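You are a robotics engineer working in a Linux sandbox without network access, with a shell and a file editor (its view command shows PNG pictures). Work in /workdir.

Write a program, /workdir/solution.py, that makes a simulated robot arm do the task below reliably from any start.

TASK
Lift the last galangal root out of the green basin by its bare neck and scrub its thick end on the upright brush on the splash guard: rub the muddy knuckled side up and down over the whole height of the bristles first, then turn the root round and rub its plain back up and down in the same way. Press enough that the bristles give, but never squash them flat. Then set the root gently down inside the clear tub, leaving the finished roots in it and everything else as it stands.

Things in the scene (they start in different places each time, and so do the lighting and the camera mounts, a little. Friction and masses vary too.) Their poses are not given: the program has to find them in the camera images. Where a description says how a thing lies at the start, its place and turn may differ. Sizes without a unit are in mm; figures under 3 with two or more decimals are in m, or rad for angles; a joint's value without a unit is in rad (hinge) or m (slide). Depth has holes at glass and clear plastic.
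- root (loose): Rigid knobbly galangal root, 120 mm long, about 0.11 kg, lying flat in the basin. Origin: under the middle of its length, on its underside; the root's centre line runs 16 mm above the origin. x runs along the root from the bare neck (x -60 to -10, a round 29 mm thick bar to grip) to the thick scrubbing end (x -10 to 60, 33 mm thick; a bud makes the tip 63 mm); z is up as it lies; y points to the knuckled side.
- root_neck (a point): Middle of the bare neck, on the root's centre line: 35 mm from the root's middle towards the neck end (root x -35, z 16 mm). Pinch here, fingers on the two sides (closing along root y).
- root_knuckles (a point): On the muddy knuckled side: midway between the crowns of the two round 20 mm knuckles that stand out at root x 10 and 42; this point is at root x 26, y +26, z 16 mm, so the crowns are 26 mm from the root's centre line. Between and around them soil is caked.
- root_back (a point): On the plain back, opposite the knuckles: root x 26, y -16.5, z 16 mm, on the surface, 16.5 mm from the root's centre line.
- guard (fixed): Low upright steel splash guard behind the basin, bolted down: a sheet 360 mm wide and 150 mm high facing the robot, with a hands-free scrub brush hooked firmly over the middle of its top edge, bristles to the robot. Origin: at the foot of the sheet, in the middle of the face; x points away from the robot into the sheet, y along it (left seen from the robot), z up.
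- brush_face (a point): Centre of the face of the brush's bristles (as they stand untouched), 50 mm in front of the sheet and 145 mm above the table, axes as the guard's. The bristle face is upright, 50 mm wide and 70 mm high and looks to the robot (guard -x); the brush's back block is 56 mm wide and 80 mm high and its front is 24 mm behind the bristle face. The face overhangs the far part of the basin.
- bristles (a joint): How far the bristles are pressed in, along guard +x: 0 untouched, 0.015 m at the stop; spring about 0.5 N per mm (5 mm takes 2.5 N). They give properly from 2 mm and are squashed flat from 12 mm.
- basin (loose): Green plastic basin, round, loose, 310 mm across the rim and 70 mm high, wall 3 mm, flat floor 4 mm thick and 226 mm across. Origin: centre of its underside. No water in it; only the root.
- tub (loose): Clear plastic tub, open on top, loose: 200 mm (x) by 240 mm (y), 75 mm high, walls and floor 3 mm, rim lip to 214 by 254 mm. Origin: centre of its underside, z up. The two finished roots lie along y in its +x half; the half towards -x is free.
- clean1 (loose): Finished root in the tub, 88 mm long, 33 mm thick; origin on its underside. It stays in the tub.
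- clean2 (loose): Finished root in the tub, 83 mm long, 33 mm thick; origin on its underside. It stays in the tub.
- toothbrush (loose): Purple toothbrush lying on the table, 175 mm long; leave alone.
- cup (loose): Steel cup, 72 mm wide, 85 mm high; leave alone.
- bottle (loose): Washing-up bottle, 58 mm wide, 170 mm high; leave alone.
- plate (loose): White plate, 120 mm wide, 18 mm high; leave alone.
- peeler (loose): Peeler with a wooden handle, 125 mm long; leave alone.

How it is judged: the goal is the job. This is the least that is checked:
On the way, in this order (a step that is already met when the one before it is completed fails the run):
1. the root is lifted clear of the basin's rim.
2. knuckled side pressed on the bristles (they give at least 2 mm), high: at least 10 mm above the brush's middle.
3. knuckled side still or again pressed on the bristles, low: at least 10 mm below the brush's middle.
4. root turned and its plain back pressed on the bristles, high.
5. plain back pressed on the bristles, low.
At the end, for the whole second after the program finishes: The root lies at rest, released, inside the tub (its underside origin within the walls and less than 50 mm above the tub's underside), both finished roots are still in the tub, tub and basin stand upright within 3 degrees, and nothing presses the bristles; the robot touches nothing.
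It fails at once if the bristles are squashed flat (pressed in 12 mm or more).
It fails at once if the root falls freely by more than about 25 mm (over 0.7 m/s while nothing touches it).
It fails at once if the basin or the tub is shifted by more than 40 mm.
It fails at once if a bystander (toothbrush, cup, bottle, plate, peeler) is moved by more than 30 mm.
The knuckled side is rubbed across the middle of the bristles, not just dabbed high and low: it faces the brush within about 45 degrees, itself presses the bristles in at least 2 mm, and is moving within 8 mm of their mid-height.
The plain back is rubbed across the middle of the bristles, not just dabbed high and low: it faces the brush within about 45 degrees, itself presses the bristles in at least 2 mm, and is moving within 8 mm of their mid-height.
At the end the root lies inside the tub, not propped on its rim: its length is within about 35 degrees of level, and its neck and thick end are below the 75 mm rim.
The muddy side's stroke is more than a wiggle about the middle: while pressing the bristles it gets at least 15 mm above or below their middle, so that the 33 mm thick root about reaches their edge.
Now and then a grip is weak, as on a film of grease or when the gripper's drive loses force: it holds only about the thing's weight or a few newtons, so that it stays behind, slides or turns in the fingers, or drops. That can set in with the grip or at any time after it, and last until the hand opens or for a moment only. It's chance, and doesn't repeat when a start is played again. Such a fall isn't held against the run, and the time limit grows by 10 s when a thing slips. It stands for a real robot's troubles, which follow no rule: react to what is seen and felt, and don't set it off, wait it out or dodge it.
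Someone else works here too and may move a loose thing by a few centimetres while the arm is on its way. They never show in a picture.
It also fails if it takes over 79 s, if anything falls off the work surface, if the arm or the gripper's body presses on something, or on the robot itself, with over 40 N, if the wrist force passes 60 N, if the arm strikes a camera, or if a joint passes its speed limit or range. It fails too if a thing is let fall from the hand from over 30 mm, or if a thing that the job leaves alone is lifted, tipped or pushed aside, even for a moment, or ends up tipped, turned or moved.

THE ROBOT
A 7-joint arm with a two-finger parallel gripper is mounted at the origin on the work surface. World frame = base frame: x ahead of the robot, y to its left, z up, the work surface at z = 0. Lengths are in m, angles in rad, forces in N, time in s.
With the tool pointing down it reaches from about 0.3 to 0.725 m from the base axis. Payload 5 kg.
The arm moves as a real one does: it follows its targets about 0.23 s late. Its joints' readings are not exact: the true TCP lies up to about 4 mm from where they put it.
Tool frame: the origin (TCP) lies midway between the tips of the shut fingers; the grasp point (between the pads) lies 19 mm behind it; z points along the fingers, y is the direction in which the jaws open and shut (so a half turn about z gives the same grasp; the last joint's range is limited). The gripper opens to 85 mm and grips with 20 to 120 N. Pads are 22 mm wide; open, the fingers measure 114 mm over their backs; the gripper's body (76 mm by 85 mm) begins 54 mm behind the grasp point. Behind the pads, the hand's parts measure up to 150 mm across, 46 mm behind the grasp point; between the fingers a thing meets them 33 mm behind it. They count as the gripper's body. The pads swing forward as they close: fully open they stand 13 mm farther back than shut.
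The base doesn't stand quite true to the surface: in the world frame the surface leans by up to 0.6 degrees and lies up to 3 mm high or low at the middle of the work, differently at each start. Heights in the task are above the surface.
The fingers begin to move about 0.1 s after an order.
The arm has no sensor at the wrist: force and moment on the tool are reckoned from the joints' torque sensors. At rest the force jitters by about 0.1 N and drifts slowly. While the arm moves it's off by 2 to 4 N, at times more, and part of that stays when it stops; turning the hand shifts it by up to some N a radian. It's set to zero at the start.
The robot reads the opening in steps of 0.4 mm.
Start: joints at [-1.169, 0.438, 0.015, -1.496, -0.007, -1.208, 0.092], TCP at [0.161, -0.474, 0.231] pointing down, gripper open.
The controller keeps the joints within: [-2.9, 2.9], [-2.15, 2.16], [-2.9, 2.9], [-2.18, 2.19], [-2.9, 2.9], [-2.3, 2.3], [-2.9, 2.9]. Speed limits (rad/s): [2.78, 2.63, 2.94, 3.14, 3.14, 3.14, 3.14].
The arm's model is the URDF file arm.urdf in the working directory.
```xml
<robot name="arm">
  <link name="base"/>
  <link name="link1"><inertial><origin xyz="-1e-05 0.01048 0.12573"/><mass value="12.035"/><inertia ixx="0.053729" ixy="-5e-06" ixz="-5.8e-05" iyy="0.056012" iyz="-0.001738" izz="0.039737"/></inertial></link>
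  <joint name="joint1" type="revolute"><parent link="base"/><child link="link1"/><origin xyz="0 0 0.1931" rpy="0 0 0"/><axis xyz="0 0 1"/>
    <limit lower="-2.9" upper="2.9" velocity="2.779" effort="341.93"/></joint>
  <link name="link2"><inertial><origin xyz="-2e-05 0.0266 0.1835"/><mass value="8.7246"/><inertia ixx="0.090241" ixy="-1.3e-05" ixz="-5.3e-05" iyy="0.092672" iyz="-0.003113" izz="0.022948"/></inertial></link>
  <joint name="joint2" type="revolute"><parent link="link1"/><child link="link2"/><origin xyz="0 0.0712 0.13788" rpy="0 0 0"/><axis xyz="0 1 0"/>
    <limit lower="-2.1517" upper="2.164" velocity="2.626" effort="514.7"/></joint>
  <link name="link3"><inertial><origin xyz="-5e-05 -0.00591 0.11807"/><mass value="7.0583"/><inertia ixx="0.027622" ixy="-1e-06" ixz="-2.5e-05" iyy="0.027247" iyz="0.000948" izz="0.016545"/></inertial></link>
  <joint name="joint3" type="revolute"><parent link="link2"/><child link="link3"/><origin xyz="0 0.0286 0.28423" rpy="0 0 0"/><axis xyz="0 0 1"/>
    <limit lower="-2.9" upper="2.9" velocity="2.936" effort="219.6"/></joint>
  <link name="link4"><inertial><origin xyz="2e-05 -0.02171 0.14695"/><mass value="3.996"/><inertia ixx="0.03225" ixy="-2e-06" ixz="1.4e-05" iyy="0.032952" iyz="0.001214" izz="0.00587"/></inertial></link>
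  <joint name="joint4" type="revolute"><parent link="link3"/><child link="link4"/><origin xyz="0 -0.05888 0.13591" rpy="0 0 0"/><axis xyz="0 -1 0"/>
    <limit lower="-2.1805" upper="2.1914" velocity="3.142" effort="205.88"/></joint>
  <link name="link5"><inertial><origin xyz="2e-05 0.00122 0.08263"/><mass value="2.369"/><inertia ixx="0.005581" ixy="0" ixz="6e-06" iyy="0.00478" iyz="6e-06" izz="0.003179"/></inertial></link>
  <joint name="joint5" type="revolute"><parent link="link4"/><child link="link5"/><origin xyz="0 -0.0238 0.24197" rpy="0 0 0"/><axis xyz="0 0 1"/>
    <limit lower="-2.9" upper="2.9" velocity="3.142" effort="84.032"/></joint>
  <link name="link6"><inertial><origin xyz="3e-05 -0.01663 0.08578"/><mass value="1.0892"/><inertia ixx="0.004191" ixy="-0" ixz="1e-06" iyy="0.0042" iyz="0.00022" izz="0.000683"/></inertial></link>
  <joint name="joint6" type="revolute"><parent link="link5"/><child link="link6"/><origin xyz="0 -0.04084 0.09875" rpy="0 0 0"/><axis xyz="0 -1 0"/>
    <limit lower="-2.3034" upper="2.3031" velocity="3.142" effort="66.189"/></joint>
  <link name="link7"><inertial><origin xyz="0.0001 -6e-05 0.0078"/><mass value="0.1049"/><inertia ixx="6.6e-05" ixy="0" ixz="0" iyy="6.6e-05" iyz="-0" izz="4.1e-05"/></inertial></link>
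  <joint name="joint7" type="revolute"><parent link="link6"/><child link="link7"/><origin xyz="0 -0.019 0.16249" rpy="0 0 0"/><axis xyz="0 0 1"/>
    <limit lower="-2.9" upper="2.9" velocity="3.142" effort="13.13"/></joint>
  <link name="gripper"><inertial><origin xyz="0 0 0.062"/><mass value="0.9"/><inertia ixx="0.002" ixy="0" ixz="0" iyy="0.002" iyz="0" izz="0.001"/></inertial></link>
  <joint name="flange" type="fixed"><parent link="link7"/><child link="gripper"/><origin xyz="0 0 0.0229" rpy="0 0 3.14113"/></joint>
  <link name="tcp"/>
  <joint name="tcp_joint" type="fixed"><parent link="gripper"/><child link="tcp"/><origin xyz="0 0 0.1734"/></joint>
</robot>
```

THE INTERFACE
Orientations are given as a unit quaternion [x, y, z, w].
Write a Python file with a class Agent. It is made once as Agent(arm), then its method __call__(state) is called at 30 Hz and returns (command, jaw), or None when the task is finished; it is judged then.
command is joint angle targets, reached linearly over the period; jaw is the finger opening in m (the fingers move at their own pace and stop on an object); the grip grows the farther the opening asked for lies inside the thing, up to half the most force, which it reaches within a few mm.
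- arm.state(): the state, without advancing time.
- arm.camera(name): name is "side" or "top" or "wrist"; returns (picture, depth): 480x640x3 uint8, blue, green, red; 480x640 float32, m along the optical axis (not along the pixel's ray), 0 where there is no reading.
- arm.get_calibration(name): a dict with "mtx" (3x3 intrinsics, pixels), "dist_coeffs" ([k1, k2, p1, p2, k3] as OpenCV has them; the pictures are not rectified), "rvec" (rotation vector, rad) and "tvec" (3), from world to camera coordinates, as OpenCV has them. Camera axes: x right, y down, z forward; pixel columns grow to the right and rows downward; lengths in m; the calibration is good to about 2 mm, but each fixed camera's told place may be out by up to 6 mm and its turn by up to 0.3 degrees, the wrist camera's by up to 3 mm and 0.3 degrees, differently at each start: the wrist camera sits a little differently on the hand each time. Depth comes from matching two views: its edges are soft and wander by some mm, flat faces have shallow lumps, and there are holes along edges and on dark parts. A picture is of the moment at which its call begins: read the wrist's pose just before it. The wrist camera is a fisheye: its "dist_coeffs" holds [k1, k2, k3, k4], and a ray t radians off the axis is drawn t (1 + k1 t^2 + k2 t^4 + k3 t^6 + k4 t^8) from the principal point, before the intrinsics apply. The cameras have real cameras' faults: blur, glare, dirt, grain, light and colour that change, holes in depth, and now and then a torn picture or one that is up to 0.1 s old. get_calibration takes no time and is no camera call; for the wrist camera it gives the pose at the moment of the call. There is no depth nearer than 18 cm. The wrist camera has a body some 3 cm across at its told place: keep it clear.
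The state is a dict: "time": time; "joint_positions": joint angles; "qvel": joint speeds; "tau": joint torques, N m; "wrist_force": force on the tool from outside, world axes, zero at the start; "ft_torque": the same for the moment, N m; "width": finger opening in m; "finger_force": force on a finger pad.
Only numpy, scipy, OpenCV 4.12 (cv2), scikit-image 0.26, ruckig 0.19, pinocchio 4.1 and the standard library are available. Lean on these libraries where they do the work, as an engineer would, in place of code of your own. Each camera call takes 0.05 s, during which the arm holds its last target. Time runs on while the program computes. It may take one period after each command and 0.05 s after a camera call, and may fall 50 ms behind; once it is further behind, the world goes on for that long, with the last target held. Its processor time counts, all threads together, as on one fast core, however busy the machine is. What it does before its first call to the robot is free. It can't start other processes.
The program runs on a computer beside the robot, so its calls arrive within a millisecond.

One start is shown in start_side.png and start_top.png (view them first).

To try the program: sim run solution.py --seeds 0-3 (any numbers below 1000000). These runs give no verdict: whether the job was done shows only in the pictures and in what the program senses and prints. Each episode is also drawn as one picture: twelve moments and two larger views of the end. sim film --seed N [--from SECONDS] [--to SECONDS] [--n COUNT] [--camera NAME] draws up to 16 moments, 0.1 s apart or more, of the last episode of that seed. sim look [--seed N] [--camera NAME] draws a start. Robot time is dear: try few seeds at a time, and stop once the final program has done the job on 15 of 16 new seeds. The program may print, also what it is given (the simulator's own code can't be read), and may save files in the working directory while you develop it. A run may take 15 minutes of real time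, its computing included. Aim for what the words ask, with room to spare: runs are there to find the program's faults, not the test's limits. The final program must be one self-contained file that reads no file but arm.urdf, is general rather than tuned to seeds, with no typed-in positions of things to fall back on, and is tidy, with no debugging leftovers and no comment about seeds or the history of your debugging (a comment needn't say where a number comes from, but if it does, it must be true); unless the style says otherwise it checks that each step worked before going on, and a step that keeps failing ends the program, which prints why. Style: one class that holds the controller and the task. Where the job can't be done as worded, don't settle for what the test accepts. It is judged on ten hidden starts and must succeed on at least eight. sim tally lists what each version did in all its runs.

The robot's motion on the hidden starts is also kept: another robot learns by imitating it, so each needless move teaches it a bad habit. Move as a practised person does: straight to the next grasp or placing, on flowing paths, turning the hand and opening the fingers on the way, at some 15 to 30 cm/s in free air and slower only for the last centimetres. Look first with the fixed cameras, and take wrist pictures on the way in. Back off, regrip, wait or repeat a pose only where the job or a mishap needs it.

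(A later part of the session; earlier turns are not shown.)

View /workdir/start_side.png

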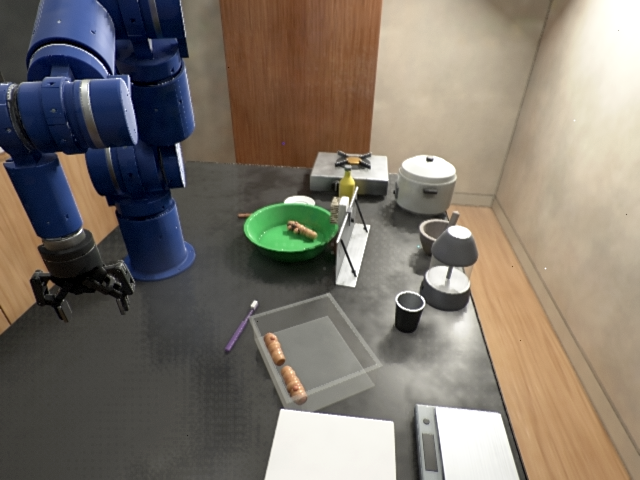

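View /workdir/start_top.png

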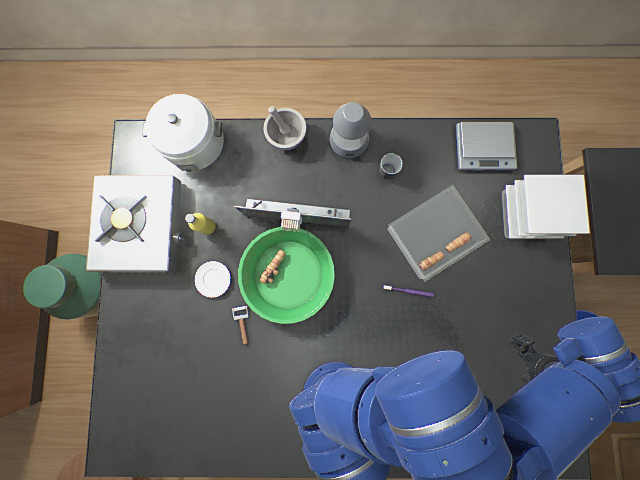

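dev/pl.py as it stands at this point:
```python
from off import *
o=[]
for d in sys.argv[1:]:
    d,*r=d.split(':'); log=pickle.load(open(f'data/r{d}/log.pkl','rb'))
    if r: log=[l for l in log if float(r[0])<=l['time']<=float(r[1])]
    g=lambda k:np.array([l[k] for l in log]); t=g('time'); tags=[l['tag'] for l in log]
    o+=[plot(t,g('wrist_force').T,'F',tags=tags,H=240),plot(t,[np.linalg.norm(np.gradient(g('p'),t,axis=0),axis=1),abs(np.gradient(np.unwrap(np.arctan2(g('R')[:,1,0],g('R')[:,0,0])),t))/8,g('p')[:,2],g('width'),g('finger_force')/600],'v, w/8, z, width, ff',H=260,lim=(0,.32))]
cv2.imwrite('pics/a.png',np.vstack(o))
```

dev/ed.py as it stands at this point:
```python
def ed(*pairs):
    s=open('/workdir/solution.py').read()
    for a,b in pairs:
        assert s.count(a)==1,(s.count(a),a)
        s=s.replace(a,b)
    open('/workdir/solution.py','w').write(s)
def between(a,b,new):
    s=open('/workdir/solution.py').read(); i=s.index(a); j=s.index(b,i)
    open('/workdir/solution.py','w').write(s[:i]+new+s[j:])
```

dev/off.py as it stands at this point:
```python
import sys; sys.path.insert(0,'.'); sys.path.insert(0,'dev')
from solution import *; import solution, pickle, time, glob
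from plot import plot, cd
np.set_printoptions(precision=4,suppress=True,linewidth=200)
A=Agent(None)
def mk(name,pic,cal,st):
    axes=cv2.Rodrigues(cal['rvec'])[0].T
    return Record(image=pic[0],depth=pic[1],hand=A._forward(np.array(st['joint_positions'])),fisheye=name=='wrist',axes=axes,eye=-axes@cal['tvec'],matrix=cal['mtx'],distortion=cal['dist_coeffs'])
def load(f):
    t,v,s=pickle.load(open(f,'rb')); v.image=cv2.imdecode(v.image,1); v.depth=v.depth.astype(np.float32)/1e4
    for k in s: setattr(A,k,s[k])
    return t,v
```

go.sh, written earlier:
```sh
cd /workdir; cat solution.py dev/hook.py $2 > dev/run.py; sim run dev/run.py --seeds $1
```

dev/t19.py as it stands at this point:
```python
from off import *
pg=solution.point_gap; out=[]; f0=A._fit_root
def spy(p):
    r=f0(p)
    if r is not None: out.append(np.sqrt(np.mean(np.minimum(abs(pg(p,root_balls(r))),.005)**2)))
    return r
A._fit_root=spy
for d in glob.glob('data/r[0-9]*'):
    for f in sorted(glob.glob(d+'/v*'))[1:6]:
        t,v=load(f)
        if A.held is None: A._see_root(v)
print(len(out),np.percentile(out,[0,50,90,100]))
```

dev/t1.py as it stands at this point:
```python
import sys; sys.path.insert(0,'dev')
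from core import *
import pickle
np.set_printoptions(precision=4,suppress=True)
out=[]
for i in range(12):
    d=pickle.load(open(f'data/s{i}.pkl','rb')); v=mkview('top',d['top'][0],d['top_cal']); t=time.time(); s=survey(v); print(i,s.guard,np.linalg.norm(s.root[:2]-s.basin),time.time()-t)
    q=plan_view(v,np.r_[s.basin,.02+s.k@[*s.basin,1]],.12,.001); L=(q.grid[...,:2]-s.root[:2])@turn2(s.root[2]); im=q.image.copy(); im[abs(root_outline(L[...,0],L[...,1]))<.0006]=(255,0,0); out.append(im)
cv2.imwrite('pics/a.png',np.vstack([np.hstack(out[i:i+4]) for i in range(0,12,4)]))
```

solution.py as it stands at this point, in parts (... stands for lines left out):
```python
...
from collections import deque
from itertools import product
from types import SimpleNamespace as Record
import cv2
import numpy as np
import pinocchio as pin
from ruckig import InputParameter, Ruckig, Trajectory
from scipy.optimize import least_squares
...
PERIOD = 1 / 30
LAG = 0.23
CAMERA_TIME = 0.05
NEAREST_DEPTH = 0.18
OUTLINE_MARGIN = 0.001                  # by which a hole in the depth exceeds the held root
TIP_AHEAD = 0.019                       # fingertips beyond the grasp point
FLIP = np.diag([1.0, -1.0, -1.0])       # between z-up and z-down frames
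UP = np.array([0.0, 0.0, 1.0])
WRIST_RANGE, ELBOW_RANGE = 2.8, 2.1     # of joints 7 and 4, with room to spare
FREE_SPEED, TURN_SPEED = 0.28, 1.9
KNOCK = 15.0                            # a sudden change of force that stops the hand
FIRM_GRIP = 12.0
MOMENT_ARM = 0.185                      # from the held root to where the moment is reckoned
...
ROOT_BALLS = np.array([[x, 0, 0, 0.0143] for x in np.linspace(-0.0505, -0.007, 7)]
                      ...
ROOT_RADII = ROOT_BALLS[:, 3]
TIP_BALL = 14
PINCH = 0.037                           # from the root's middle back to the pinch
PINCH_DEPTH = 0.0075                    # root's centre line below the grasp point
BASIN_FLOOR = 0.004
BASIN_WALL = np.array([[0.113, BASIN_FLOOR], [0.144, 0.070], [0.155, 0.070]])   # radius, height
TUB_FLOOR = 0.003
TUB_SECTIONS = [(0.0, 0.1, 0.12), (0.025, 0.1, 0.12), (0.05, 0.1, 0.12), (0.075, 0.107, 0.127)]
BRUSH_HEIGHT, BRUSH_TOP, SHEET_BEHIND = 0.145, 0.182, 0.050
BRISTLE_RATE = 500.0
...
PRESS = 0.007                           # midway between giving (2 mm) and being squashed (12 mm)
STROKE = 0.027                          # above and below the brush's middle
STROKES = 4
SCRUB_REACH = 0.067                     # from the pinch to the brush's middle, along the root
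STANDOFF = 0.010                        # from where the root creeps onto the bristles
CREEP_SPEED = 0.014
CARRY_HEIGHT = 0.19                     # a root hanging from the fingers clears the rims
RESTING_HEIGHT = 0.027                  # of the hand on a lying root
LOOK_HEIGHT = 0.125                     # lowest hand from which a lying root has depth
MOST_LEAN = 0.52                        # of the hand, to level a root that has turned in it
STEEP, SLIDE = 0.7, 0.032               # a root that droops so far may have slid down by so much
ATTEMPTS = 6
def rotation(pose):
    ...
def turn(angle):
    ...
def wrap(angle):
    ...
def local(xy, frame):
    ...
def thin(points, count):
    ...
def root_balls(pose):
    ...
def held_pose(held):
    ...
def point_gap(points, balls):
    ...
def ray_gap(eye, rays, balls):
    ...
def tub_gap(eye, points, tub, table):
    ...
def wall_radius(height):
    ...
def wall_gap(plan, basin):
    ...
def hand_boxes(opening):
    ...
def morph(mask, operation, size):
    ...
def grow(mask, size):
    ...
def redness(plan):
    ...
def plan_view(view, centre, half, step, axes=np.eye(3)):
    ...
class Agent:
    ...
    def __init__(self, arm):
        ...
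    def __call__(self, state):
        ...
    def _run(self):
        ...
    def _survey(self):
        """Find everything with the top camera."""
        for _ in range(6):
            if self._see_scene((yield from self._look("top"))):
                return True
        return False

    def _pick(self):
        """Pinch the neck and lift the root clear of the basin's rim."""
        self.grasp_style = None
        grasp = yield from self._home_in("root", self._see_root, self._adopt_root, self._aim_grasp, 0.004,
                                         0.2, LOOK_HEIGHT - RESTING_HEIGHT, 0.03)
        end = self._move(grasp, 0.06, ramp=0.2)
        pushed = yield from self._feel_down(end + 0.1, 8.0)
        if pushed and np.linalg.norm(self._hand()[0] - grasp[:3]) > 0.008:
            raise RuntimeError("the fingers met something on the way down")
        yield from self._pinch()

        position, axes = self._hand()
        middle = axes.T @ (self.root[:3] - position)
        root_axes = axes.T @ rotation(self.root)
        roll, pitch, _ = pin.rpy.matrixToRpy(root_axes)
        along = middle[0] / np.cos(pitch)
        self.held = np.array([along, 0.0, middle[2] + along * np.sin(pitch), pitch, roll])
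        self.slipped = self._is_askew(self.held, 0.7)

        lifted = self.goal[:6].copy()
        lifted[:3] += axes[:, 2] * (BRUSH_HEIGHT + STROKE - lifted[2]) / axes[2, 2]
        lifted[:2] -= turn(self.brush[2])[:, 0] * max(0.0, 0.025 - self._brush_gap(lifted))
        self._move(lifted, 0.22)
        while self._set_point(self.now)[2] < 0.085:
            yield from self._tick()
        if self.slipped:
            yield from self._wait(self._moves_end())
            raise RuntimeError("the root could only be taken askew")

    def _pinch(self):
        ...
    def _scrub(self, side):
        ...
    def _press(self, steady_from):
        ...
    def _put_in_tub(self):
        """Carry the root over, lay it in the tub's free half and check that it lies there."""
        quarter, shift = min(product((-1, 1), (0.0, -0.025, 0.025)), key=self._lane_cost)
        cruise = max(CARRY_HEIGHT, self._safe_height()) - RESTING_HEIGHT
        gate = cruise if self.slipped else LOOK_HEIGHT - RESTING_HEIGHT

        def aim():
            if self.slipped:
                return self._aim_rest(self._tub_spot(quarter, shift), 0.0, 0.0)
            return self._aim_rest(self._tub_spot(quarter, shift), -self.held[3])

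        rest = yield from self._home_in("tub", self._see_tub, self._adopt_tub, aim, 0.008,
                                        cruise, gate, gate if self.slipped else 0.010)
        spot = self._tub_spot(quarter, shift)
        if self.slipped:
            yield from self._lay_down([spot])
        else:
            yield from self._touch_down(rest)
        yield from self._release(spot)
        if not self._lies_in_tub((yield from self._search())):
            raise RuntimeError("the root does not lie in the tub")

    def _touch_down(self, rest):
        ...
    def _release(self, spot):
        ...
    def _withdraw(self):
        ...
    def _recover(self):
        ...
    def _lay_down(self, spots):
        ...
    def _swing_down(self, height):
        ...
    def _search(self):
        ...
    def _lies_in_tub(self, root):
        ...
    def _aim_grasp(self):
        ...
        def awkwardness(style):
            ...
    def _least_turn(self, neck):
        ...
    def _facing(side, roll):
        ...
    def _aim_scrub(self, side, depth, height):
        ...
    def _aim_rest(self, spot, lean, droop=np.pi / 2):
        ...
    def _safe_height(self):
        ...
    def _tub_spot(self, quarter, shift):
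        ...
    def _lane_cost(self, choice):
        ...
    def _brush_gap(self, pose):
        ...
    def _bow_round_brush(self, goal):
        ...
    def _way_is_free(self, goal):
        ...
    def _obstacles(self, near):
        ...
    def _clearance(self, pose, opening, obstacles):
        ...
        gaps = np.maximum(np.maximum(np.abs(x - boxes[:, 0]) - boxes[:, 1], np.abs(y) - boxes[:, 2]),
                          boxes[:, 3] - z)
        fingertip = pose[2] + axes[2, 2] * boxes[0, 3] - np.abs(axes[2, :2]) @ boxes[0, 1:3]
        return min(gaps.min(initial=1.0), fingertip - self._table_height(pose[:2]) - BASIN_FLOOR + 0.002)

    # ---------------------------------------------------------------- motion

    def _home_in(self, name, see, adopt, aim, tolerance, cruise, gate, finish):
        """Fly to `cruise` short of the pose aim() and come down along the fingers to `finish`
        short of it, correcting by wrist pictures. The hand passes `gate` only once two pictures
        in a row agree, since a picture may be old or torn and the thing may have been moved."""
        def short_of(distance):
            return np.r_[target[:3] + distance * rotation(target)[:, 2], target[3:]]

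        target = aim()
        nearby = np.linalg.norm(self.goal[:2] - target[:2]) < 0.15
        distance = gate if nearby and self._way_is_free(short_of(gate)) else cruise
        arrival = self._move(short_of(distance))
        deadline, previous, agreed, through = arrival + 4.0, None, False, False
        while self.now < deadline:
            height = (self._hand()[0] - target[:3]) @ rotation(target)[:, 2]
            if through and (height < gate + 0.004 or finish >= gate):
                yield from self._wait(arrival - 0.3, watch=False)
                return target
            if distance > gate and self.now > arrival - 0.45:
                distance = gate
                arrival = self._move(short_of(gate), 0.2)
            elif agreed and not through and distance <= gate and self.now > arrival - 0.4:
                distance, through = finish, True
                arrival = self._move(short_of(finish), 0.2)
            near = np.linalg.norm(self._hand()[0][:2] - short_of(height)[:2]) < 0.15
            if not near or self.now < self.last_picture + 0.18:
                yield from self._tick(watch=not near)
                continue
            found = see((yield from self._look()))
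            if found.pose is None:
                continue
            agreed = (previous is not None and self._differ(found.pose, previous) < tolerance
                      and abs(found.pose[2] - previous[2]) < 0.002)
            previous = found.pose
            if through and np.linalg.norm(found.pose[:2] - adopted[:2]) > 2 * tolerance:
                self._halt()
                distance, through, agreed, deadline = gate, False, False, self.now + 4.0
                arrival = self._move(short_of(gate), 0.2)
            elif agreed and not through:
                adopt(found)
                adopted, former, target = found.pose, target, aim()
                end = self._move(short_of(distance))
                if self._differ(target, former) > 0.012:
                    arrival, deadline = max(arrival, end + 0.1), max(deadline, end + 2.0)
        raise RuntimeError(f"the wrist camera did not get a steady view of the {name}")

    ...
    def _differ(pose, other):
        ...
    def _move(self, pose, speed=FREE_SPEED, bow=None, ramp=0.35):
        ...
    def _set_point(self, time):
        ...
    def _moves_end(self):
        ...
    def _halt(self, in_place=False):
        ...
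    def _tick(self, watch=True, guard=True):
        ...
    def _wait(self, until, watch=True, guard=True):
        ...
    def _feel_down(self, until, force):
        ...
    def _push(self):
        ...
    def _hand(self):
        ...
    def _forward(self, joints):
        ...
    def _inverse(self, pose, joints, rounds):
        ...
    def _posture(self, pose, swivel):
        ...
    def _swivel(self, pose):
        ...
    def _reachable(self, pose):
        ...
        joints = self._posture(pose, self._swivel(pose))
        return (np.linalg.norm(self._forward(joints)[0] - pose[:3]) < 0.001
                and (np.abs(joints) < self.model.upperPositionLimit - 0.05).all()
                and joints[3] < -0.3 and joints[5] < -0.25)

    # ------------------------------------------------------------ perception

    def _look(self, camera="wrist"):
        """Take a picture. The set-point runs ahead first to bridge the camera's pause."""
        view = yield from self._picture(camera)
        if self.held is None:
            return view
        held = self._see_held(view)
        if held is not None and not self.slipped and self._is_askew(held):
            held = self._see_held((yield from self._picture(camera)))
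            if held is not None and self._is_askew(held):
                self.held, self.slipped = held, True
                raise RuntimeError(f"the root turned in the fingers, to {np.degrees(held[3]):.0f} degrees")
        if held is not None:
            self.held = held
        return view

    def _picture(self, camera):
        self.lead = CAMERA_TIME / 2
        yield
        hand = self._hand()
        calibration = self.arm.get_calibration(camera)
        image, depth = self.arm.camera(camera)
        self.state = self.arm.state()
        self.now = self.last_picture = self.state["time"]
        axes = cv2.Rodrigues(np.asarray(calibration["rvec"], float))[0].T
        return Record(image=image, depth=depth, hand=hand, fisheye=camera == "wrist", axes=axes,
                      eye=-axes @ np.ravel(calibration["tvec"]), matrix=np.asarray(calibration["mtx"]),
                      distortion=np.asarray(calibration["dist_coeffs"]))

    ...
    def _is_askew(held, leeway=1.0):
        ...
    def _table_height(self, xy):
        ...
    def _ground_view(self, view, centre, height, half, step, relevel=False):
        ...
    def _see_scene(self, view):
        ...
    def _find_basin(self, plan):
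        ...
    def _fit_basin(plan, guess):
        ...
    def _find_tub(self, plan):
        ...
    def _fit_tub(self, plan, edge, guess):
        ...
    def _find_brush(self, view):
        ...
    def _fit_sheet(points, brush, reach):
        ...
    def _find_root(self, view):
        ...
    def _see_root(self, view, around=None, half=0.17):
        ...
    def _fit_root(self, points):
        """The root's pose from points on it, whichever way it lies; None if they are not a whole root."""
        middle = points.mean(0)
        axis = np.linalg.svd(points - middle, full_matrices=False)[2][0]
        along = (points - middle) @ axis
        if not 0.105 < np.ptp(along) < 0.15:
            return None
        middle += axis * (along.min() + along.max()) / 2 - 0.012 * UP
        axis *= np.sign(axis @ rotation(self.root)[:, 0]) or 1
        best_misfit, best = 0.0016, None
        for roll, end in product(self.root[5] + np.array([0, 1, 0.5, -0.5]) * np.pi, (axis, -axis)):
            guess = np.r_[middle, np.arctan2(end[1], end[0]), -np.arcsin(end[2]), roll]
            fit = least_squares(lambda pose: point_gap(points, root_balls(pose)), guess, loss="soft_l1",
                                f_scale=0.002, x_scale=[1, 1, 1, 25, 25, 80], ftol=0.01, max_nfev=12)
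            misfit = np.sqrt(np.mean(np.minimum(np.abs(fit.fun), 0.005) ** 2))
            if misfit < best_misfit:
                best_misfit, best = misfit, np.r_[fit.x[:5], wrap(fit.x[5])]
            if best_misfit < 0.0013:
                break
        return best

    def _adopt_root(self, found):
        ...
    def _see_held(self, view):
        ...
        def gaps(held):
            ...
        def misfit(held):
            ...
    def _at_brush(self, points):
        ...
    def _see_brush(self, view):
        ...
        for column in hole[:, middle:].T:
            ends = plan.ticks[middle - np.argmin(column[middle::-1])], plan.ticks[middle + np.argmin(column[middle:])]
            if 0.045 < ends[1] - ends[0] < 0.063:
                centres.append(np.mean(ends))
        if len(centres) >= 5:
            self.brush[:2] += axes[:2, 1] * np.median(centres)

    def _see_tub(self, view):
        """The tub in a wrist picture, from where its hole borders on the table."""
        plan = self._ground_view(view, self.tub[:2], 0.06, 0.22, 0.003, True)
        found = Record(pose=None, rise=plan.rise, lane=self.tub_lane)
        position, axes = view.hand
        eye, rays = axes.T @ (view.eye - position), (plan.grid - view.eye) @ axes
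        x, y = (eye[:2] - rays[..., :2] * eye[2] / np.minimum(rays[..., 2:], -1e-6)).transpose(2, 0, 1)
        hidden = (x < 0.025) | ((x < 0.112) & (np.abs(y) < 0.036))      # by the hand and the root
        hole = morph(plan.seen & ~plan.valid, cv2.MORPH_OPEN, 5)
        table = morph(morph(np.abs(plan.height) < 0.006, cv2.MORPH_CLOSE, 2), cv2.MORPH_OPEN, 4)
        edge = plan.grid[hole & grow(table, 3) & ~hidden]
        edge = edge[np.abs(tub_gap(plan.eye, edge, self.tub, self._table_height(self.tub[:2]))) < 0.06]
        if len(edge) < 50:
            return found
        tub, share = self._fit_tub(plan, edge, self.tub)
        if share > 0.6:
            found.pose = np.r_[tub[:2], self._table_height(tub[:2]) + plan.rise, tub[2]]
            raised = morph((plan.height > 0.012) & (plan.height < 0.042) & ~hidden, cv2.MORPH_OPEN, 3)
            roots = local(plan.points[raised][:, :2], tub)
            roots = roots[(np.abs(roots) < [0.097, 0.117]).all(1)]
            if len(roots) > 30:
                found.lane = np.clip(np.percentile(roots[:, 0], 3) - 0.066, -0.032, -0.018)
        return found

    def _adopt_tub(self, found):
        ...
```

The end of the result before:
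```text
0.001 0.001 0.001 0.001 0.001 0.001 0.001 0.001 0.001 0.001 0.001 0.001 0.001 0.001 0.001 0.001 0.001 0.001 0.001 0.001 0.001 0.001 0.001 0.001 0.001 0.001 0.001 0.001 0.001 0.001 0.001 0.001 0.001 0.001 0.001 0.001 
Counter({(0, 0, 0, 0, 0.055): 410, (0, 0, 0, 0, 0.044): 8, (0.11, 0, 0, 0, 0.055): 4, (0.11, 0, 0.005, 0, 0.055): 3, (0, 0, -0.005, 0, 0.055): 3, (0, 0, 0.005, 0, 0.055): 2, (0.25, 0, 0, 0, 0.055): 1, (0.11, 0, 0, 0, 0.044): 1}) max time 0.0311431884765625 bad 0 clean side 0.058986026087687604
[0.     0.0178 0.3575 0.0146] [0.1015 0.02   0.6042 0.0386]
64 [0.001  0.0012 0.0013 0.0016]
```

```bash
cd /workdir; cat >> dev/t19.py <<'E'
ls=solution.least_squares; W=[]
def spy2(p):
    r=f0(p)
    if r is not None:
        w=[]
        for dy,dr in((np.pi,0),(np.pi,np.pi),(0,np.pi)):
            f=ls(lambda x:pg(p,root_balls(x)),r+[0,0,0,dy,0,dr],loss='soft_l1',f_scale=.002,x_scale=[1,1,1,25,25,80],ftol=.01,max_nfev=12); w.append(np.sqrt(np.mean(np.minimum(abs(f.fun),.005)**2)))
        W.append(w)
    return r
A._fit_root=spy2
for d in glob.glob('data/r[0-9]*'):
    for f in sorted(glob.glob(d+'/v*'))[1:6]:
        t,v=load(f)
        if A.held is None: A._see_root(v)
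print(np.percentile(W,[0,10,50],axis=0)*1e3)
E
python dev/t19.py; sed -i 's/best_misfit, best = 0.0016, None/best_misfit, best = 0.0019, None/' solution.py
cat > dev/f3.py <<'E'

Hook=Agent
class Agent(Hook):
    # beliefs are wrong by a few cm until the hand is low, as if the things were moved late
    def _see_scene(s,v):
        r=super()._see_scene(v); s.late=s.key[1]>.15; s.off=np.array([.025,-.03])
        s.root[:2]+=s.off; s.root[3]+=.25; s.tub+=[-.03,.03,.15]
        if not s.late: s.basin=s.basin+s.off
        return r
    def _see_root(s,v,*a):
        r=super()._see_root(v,*a)
        if s.late and r.pose is not None and not a and not getattr(s,'x1',0):
            if v.hand[0][2]>.19: r.pose[:2]+=s.off
            else: s.x1=1; s.say('* root moved now')
        return r
    def _see_tub(s,v):
        r=super()._see_tub(v)
        if s.late and r.pose is not None and not getattr(s,'x2',0):
            if v.hand[0][2]>.16: r.pose[:2]+=[.03,.02]
            else: s.x2=1; s.say('* tub moved now')
        return r
E
sh dev/go.sh 7,10 dev/f3.py | grep -v "depth\|pressed"; grep "root z\|tub z\|moved" data/r477_230/ev.txt data/r439_066/ev.txt -h;  python dev/pl.py 477_230 439_066
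```

View /workdir/pics/a.png

```text
64 [0.001  0.0012 0.0013 0.0016]
[[2.0084 1.9988 1.1656]
 [2.0921 2.0789 1.5054]
 [2.1728 2.1612 1.6147]]
seed 7: ran (31.89 s, 0.21 s of it while the program computed)
  peaks (forces smoothed over 0.04 s; joint_speed as a share of its limit): {'wrist_N': 7.5, 'joint_speed': 0.72}
  printed:
    6.6 s: the grip has gone weak
    6.7 s: the root slipped out of the fingers
    30.6 s: the root is scrubbed and lies in the tub
    log data/r477_230 maxcpu 0.042
     3.76 * root moved now
     5.72 * feel 8.0 False z 0.0290
     6.56 * picked [ 0.0374  0.     -0.0081 -0.0008 -0.0504] (0, 0, 0, 0, 0.055) yaw -115
     7.67 * found [ 0.4768  0.2249  0.0239 -1.9945  0.0084 -0.0275] in tub [-0.4096 -0.2898] h 0.019
     9.64 * feel 8.0 False z 0.0291
    10.47 * picked [ 0.0371  0.     -0.0082  0.0002 -0.0301] (0, 0, 0, 0, 0.055) yaw -114
    26.73 * tub moved now
    29.34 * feel 4.0 False z 0.0279
    30.59 * found [ 0.5029 -0.2694  0.019  -0.8192 -0.0036 -0.0378] in tub [-0.0176  0.0085] h 0.019
seed 10: ran (25.87 s, 0.17 s of it while the program computed)
  peaks (forces smoothed over 0.04 s; joint_speed as a share of its limit): {'wrist_N': 5.17, 'joint_speed': 0.71}
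  printed:
    24.6 s: the root is scrubbed and lies in the tub
    log data/r439_066 maxcpu 0.030
     4.64 * feel 8.0 False z 0.0291
     5.47 * picked [ 0.0369  0.     -0.0082 -0.0043 -0.0397] (0, 0, 0, 0, 0.055) yaw -87
    23.29 * feel 4.0 False z 0.0275
    24.57 * found [ 0.5837 -0.3452  0.0175  0.2462 -0.0012  0.0136] in tub [-0.0178 -0.0095] h 0.019
seed 7 drawn, picture: /workdir/pics/film_87_7.png
seed 10 drawn, picture: /workdir/pics/film_87_10.png
2 run
 2.91 root z=0.237 [ 0.4807  0.2249  0.0242 -2.0204 -0.002   0.0265] None [0.4794 0.2299] rise 0.0001
 3.19 root z=0.235 [ 0.4808  0.2255  0.0241 -2.0194 -0.0049 -0.0233] None [0.479  0.2299] rise -0.0000
 3.48 root z=0.218 [ 0.4802  0.2245  0.0241 -2.0157  0.0015 -0.0224] None [0.4789 0.2299] rise 0.0000
 3.76 root z=0.174 [ 0.4804  0.2247  0.024  -2.0171  0.0018 -0.0621] None [0.4786 0.2299] rise -0.0000
 3.76 * root moved now
 4.04 root z=0.134 [ 0.4806  0.2253  0.024  -2.0175 -0.0008 -0.0263] None [0.4786 0.2296] rise -0.0000
 4.33 root z=0.131 [ 0.4806  0.2255  0.024  -2.0109 -0.     -0.0502] None [0.4786 0.23  ] rise 0.0001
 7.67 root z=0.136 [ 0.4768  0.2249  0.0239 -1.9945  0.0084 -0.0275] None [0.4783 0.2296] rise 0.0001
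 7.96 root z=0.139 [ 0.4768  0.225   0.024  -1.9965  0.0005 -0.052 ] None [0.4784 0.2297] rise -0.0001
 8.24 root z=0.134 [ 0.477   0.2253  0.024  -1.9928  0.0006 -0.0292] None [0.4782 0.2296] rise -0.0001
26.16 tub z=0.191 None lane -0.018
26.44 tub z=0.191 [ 0.5055 -0.2997  0.0002  3.9569] lane -0.018
26.73 tub z=0.158 [ 0.4924 -0.2863  0.0002  3.9393] lane -0.018
26.73 * tub moved now
27.01 tub z=0.130 [ 0.4784 -0.2722  0.0002  3.9323] lane -0.018
27.29 tub z=0.128 [ 0.4796 -0.2718  0.0002  3.9088] lane -0.018
27.57 tub z=0.127 [ 0.4842 -0.2753  0.0002  3.8983] lane -0.018
30.59 root z=0.131 [ 0.5029 -0.2694  0.019  -0.8192 -0.0036 -0.0378] None [0.4782 0.2296] rise -0.0002
 2.41 root z=0.235 None [0.4677 0.0409] [0.4396 0.0637] rise 0.0001
 2.69 root z=0.232 [ 0.4633  0.0791  0.0208 -1.5375 -0.0016 -0.0626] None [0.439  0.0641] rise 0.0001
 2.98 root z=0.211 [ 0.4629  0.0803  0.0207 -1.5227 -0.0063 -0.0477] None [0.439  0.0642] rise 0.0000
 3.26 root z=0.164 [ 0.4632  0.0808  0.0207 -1.5192 -0.0042 -0.0388] None [0.4386 0.0642] rise -0.0001
 3.54 root z=0.132 [ 0.4629  0.0805  0.0207 -1.5206 -0.0091 -0.0496] None [0.4386 0.0639] rise -0.0000
20.68 tub z=0.189 None lane -0.018
20.96 tub z=0.190 [ 0.5712 -0.3294 -0.0013  1.8469] lane -0.018
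21.24 tub z=0.171 [ 0.5695 -0.3301 -0.0012  1.8457] lane -0.018
21.52 tub z=0.135 [ 0.5697 -0.3307 -0.0011  1.8486] lane -0.018
24.57 root z=0.134 [ 0.5837 -0.3452  0.0175  0.2462 -0.0012  0.0136] None [0.4386 0.0642] rise 0.0003
```

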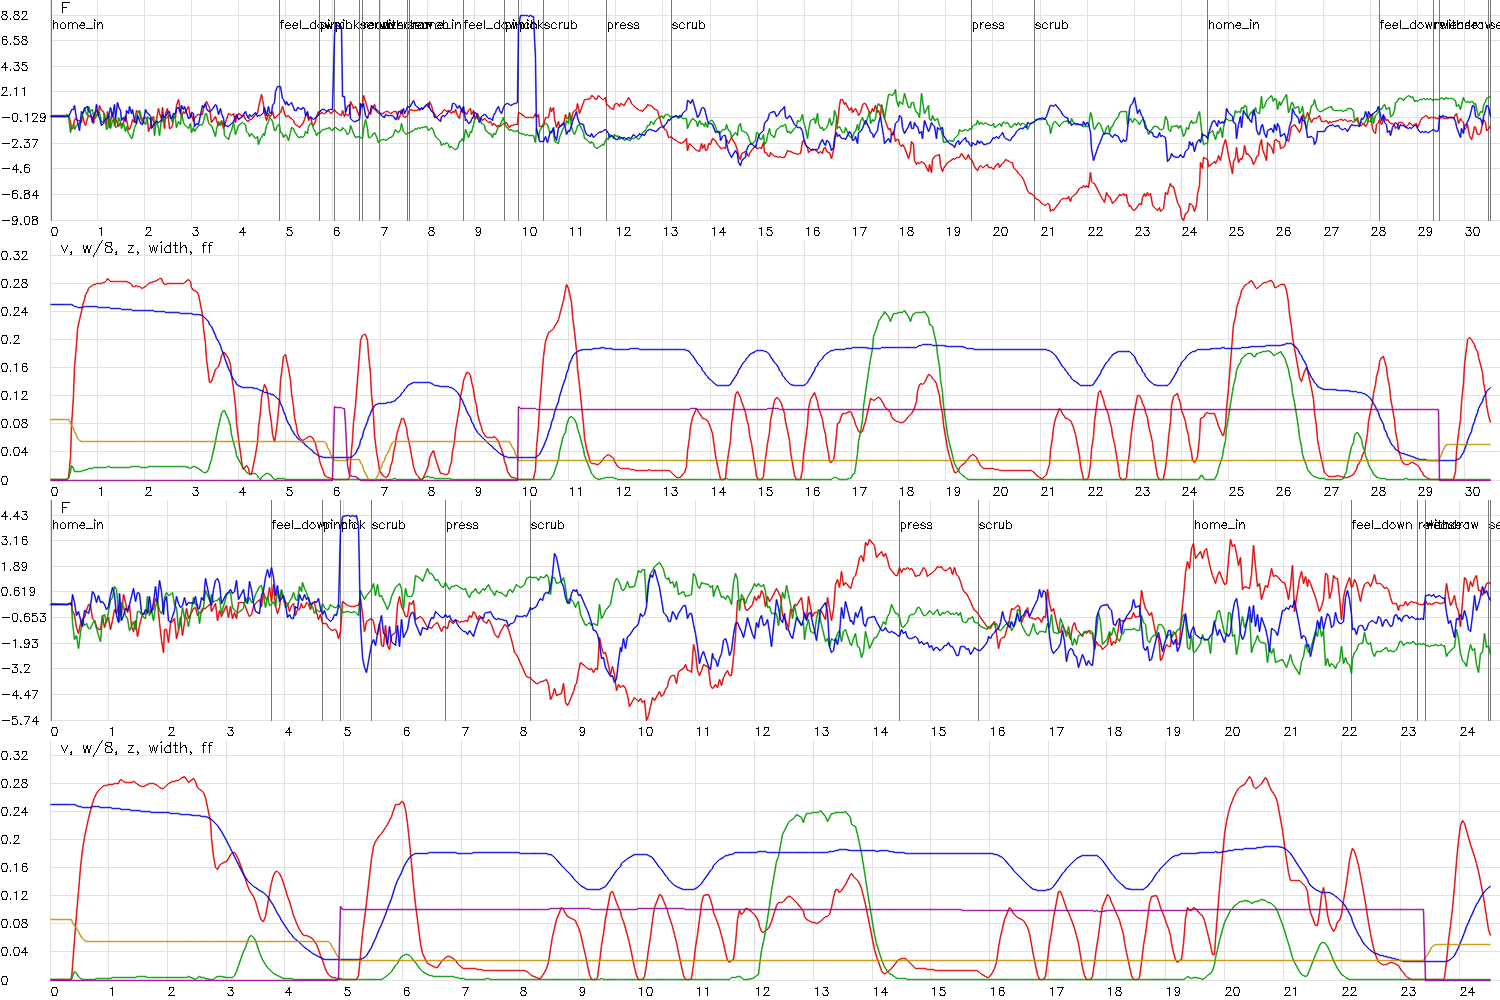

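```bash
cd /workdir; cat > dev/e11.py <<'E'
from ed import *
ed(("found = see((yield from self._look()))","found = yield from sight()"),
("def _home_in(self, name, see, adopt","def _home_in(self, name, sight, adopt"),
('"root", self._see_root,','"root", self._sight_root,'),('"tub", self._see_tub,','"tub", self._sight_tub,'),
("""    def _picture(self, camera):""",'''    def _sight_root(self):
        return self._see_root((yield from self._look()))

    def _sight_tub(self):
        """From close by the wrist camera sees only the tub's long sides, so the side
        camera is asked first whether the tub has been moved."""
        aside = self._see_tub((yield from self._picture("side")), self.tub).pose
        moved = aside is not None and np.linalg.norm(aside[:2] - self.tub[:2]) > 0.015
        return self._see_tub((yield from self._look()), aside[[0, 1, 3]] if moved else self.tub)

    def _picture(self, camera):'''),
("""    def _look(self, camera="wrist"):
        \"\"\"Take a picture. The set-point runs ahead first to bridge the camera's pause.\"\"\"
        view = yield from self._picture(camera)
""","""    def _look(self):
        \"\"\"Take a wrist picture and check in it how the root sits in the fingers.\"\"\"
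        view = yield from self._picture("wrist")
"""),
("self._see_held((yield from self._picture(camera)))",'self._see_held((yield from self._picture("wrist")))'),
('self._look("top")','self._picture("top")'),
("        self.lead = CAMERA_TIME / 2\n",'        """Take a picture. The set-point runs ahead first to bridge the camera\'s pause."""\n        self.lead = CAMERA_TIME / 2\n'),
("""        for roll, end in product(self.root[5] + np.array([0, 1, 0.5, -0.5]) * np.pi, (axis, -axis)):
            guess = np.r_[middle, np.arctan2(end[1], end[0]), -np.arcsin(end[2]), roll]
""","""        for quarter, end, over in product((0, np.pi / 2), (axis, -axis), (0, np.pi)):
            guess = np.r_[middle, np.arctan2(end[1], end[0]), -np.arcsin(end[2]), self.root[5] + quarter + over]
"""),
("if best_misfit < 0.0013:","if over and best_misfit < 0.0014:"),
("self.last_picture + 0.18:","self.last_picture + 0.15:"),
)
between("    def _see_tub(self","        hole = morph(plan.seen & ~plan.valid, cv2.MORPH_OPEN, 5)\n        table",'''    def _see_tub(self, view, guess):
        """The tub near a guess, from where its hole in the depth borders on the table."""
        plan = self._ground_view(view, guess[:2], 0.06, 0.25, 0.003, True)
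        found = Record(pose=None, rise=plan.rise, lane=self.tub_lane)
        hidden = np.zeros_like(plan.valid)
        if view.fisheye:    # the hand and the root are holes too
            position, axes = view.hand
            eye, rays = axes.T @ (view.eye - position), (plan.grid - view.eye) @ axes
            x, y = (eye[:2] - rays[..., :2] * eye[2] / np.minimum(rays[..., 2:], -1e-6)).transpose(2, 0, 1)
            hidden = (x < 0.025) | ((x < 0.112) & (np.abs(y) < 0.036))
''')
ed(("edge, self.tub, self._table_height(self.tub[:2]))) < 0.06]","edge, guess, self._table_height(guess[:2]))) < 0.065]"),("self._fit_tub(plan, edge, self.tub)","self._fit_tub(plan, edge, guess)"))
E
cd dev; python e11.py; cd ..; python - <<'E'
s=open('dev/hook.py').read()
s=s.replace("def _see_tub(s,v):\n        r=super()._see_tub(v); s.say('tub z","def _see_tub(s,v,g):\n        r=super()._see_tub(v,g); s.say(('' if v.fisheye else 'SIDE-')+'tub z")
open('dev/hook.py','w').write(s)
s=open('dev/f3.py').read()
s=s[:s.index("    def _see_tub")]
open('dev/f3.py','w').write(s)
E
cat > dev/t20.py <<'E'
from off import *
rng=np.random.default_rng(1)
for i in range(12):
    d=pickle.load(open(f'data/s{i}.pkl','rb')); A._see_scene(mk('top',d['top'][0],d['top_cal'],d['state'])); v=mk('side',d['side'][0],d['side_cal'],d['state']); o=[]
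    for k in range(5):
        a=rng.uniform(0,7); g=A.tub+(k>0)*np.array([.05*np.cos(a),.05*np.sin(a),rng.uniform(-.2,.2)]); t=time.time(); p=A._see_tub(v,g).pose
        o.append(None if p is None else ((p[[0,1,3]]-A.tub)*[1e3,1e3,57]).round())
    print(i,*o,round(time.time()-t,3))
E
python dev/t20.py; sh dev/go.sh 7,8 dev/f3.py | grep -v "depth\|pressed"; grep "tub z" data/r477_230/ev.txt data/r493_184/ev.txt -h
```

```text
0 [-1.  2. -0.] [-1.  2.  0.] [-3.  1. -0.] [-1.  2.  0.] [-2.  2.  0.] 0.013
1 [ 9. -7.  0.] [ 9. -6.  1.] [ 8. -7. -0.] [ 9. -6.  0.] [ 8. -6.  0.] 0.017
2 [3. 7. 0.] [1. 8. 0.] [3. 7. 1.] [2. 7. 1.] [3. 7. 1.] 0.01
3 [ 5. 12.  1.] [ 4. 11.  1.] [ 5. 11.  1.] [ 5. 12.  1.] [ 4. 12.  1.] 0.014
4 [4. 4. 1.] [5. 4. 1.] [4. 4. 1.] [5. 4. 0.] [5. 4. 1.] 0.014
5 [ 4.  2. -0.] [4. 2. 0.] [4. 1. 1.] [ 4.  2. -0.] [4. 2. 0.] 0.012
6 [ 6. 10. -1.] [ 6.  9. -1.] [ 6. 10. -0.] [ 6. 11. -1.] [ 6. 10. -1.] 0.018
7 [0. 9. 2.] [1. 9. 1.] [-0.  8.  1.] [0. 8. 2.] [0. 8. 2.] 0.015
8 [3. 1. 1.] [3. 1. 0.] [4. 1. 1.] [3. 0. 0.] [2. 0. 0.] 0.012
9 [-5.  4. -0.] [-5.  5. -0.] [-5.  6. -0.] [-6.  6. -0.] [-5.  5. -0.] 0.012
10 [ 3. 12. -0.] [ 3. 12.  0.] [ 4. 12. -0.] [ 3. 12. -0.] [ 3. 12. -0.] 0.011
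11 [10.  2.  0.] [10.  2. -0.] [9. 2. 0.] [9. 3. 0.] [10.  1.  0.] 0.012
seed 7: ran (27.69 s, 0.21 s of it while the program computed)
  peaks (forces smoothed over 0.04 s; joint_speed as a share of its limit): {'wrist_N': 7.07, 'joint_speed': 0.72}
  printed:
    26.4 s: the root is scrubbed and lies in the tub
    log data/r477_230 maxcpu 0.034
     3.91 * root moved now
     5.84 * feel 8.0 False z 0.0294
     6.64 * picked [ 0.0371  0.     -0.0082  0.0069  0.0001] (0, 0, 0, 0, 0.055) yaw -115
    25.14 * feel 4.0 False z 0.0279
    26.39 * found [ 0.5233 -0.2921  0.0189 -0.7825 -0.0045 -0.0204] in tub [-0.0175  0.008 ] h 0.019
seed 8: ran (28.78 s, 0.22 s of it while the program computed)
  peaks (forces smoothed over 0.04 s; joint_speed as a share of its limit): {'wrist_N': 8.19, 'joint_speed': 0.71}
  printed:
    27.5 s: the root is scrubbed and lies in the tub
    log data/r493_184 maxcpu 0.035
     3.27 * root moved now
     5.20 * feel 8.0 False z 0.0296
     6.03 * picked [ 0.0377  0.     -0.0083 -0.0085 -0.0429] (0, 0, 0, 0, 0.055) yaw 135
    26.27 * feel 4.0 False z 0.0280
    27.48 * found [ 0.5179 -0.3463  0.0203 -0.8694 -0.0058 -0.0388] in tub [-0.0247 -0.0075] h 0.018
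seed 7 drawn, picture: /workdir/pics/film_89_7.png
seed 8 drawn, picture: /workdir/pics/film_89_8.png
2 run
22.29 SIDE-tub z=0.192 [ 0.5069 -0.2983 -0.0021  3.9564] lane -0.018
22.38 tub z=0.192 None lane -0.018
22.62 SIDE-tub z=0.192 [ 0.5071 -0.298  -0.0019  3.9656] lane -0.018
22.71 tub z=0.185 [ 0.5059 -0.2992  0.0001  3.9488] lane -0.018
22.96 SIDE-tub z=0.151 [ 0.5062 -0.298  -0.002   3.9651] lane -0.018
23.04 tub z=0.140 [ 0.5057 -0.2986  0.0002  3.9241] lane -0.018
23.29 SIDE-tub z=0.129 [ 0.5071 -0.2984 -0.0021  3.9703] lane -0.018
23.38 tub z=0.127 [ 0.5053 -0.2989  0.0002  3.9363] lane -0.018
23.42 SIDE-tub z=0.192 [ 0.5303 -0.3258  0.0009  0.723 ] lane -0.023
23.50 tub z=0.192 None lane -0.018
23.75 SIDE-tub z=0.194 [ 0.5308 -0.3261  0.0009  0.7151] lane -0.024
23.83 tub z=0.194 [ 0.5309 -0.324   0.0016  0.6925] lane -0.018
24.08 SIDE-tub z=0.177 [ 0.5305 -0.3261  0.0008  0.7234] lane -0.023
24.17 tub z=0.163 [ 0.5314 -0.3254  0.0016  0.6997] lane -0.020
24.42 SIDE-tub z=0.133 [ 0.5306 -0.3258  0.001   0.7189] lane -0.024
24.50 tub z=0.129 [ 0.5321 -0.3247  0.0017  0.691 ] lane -0.024
```

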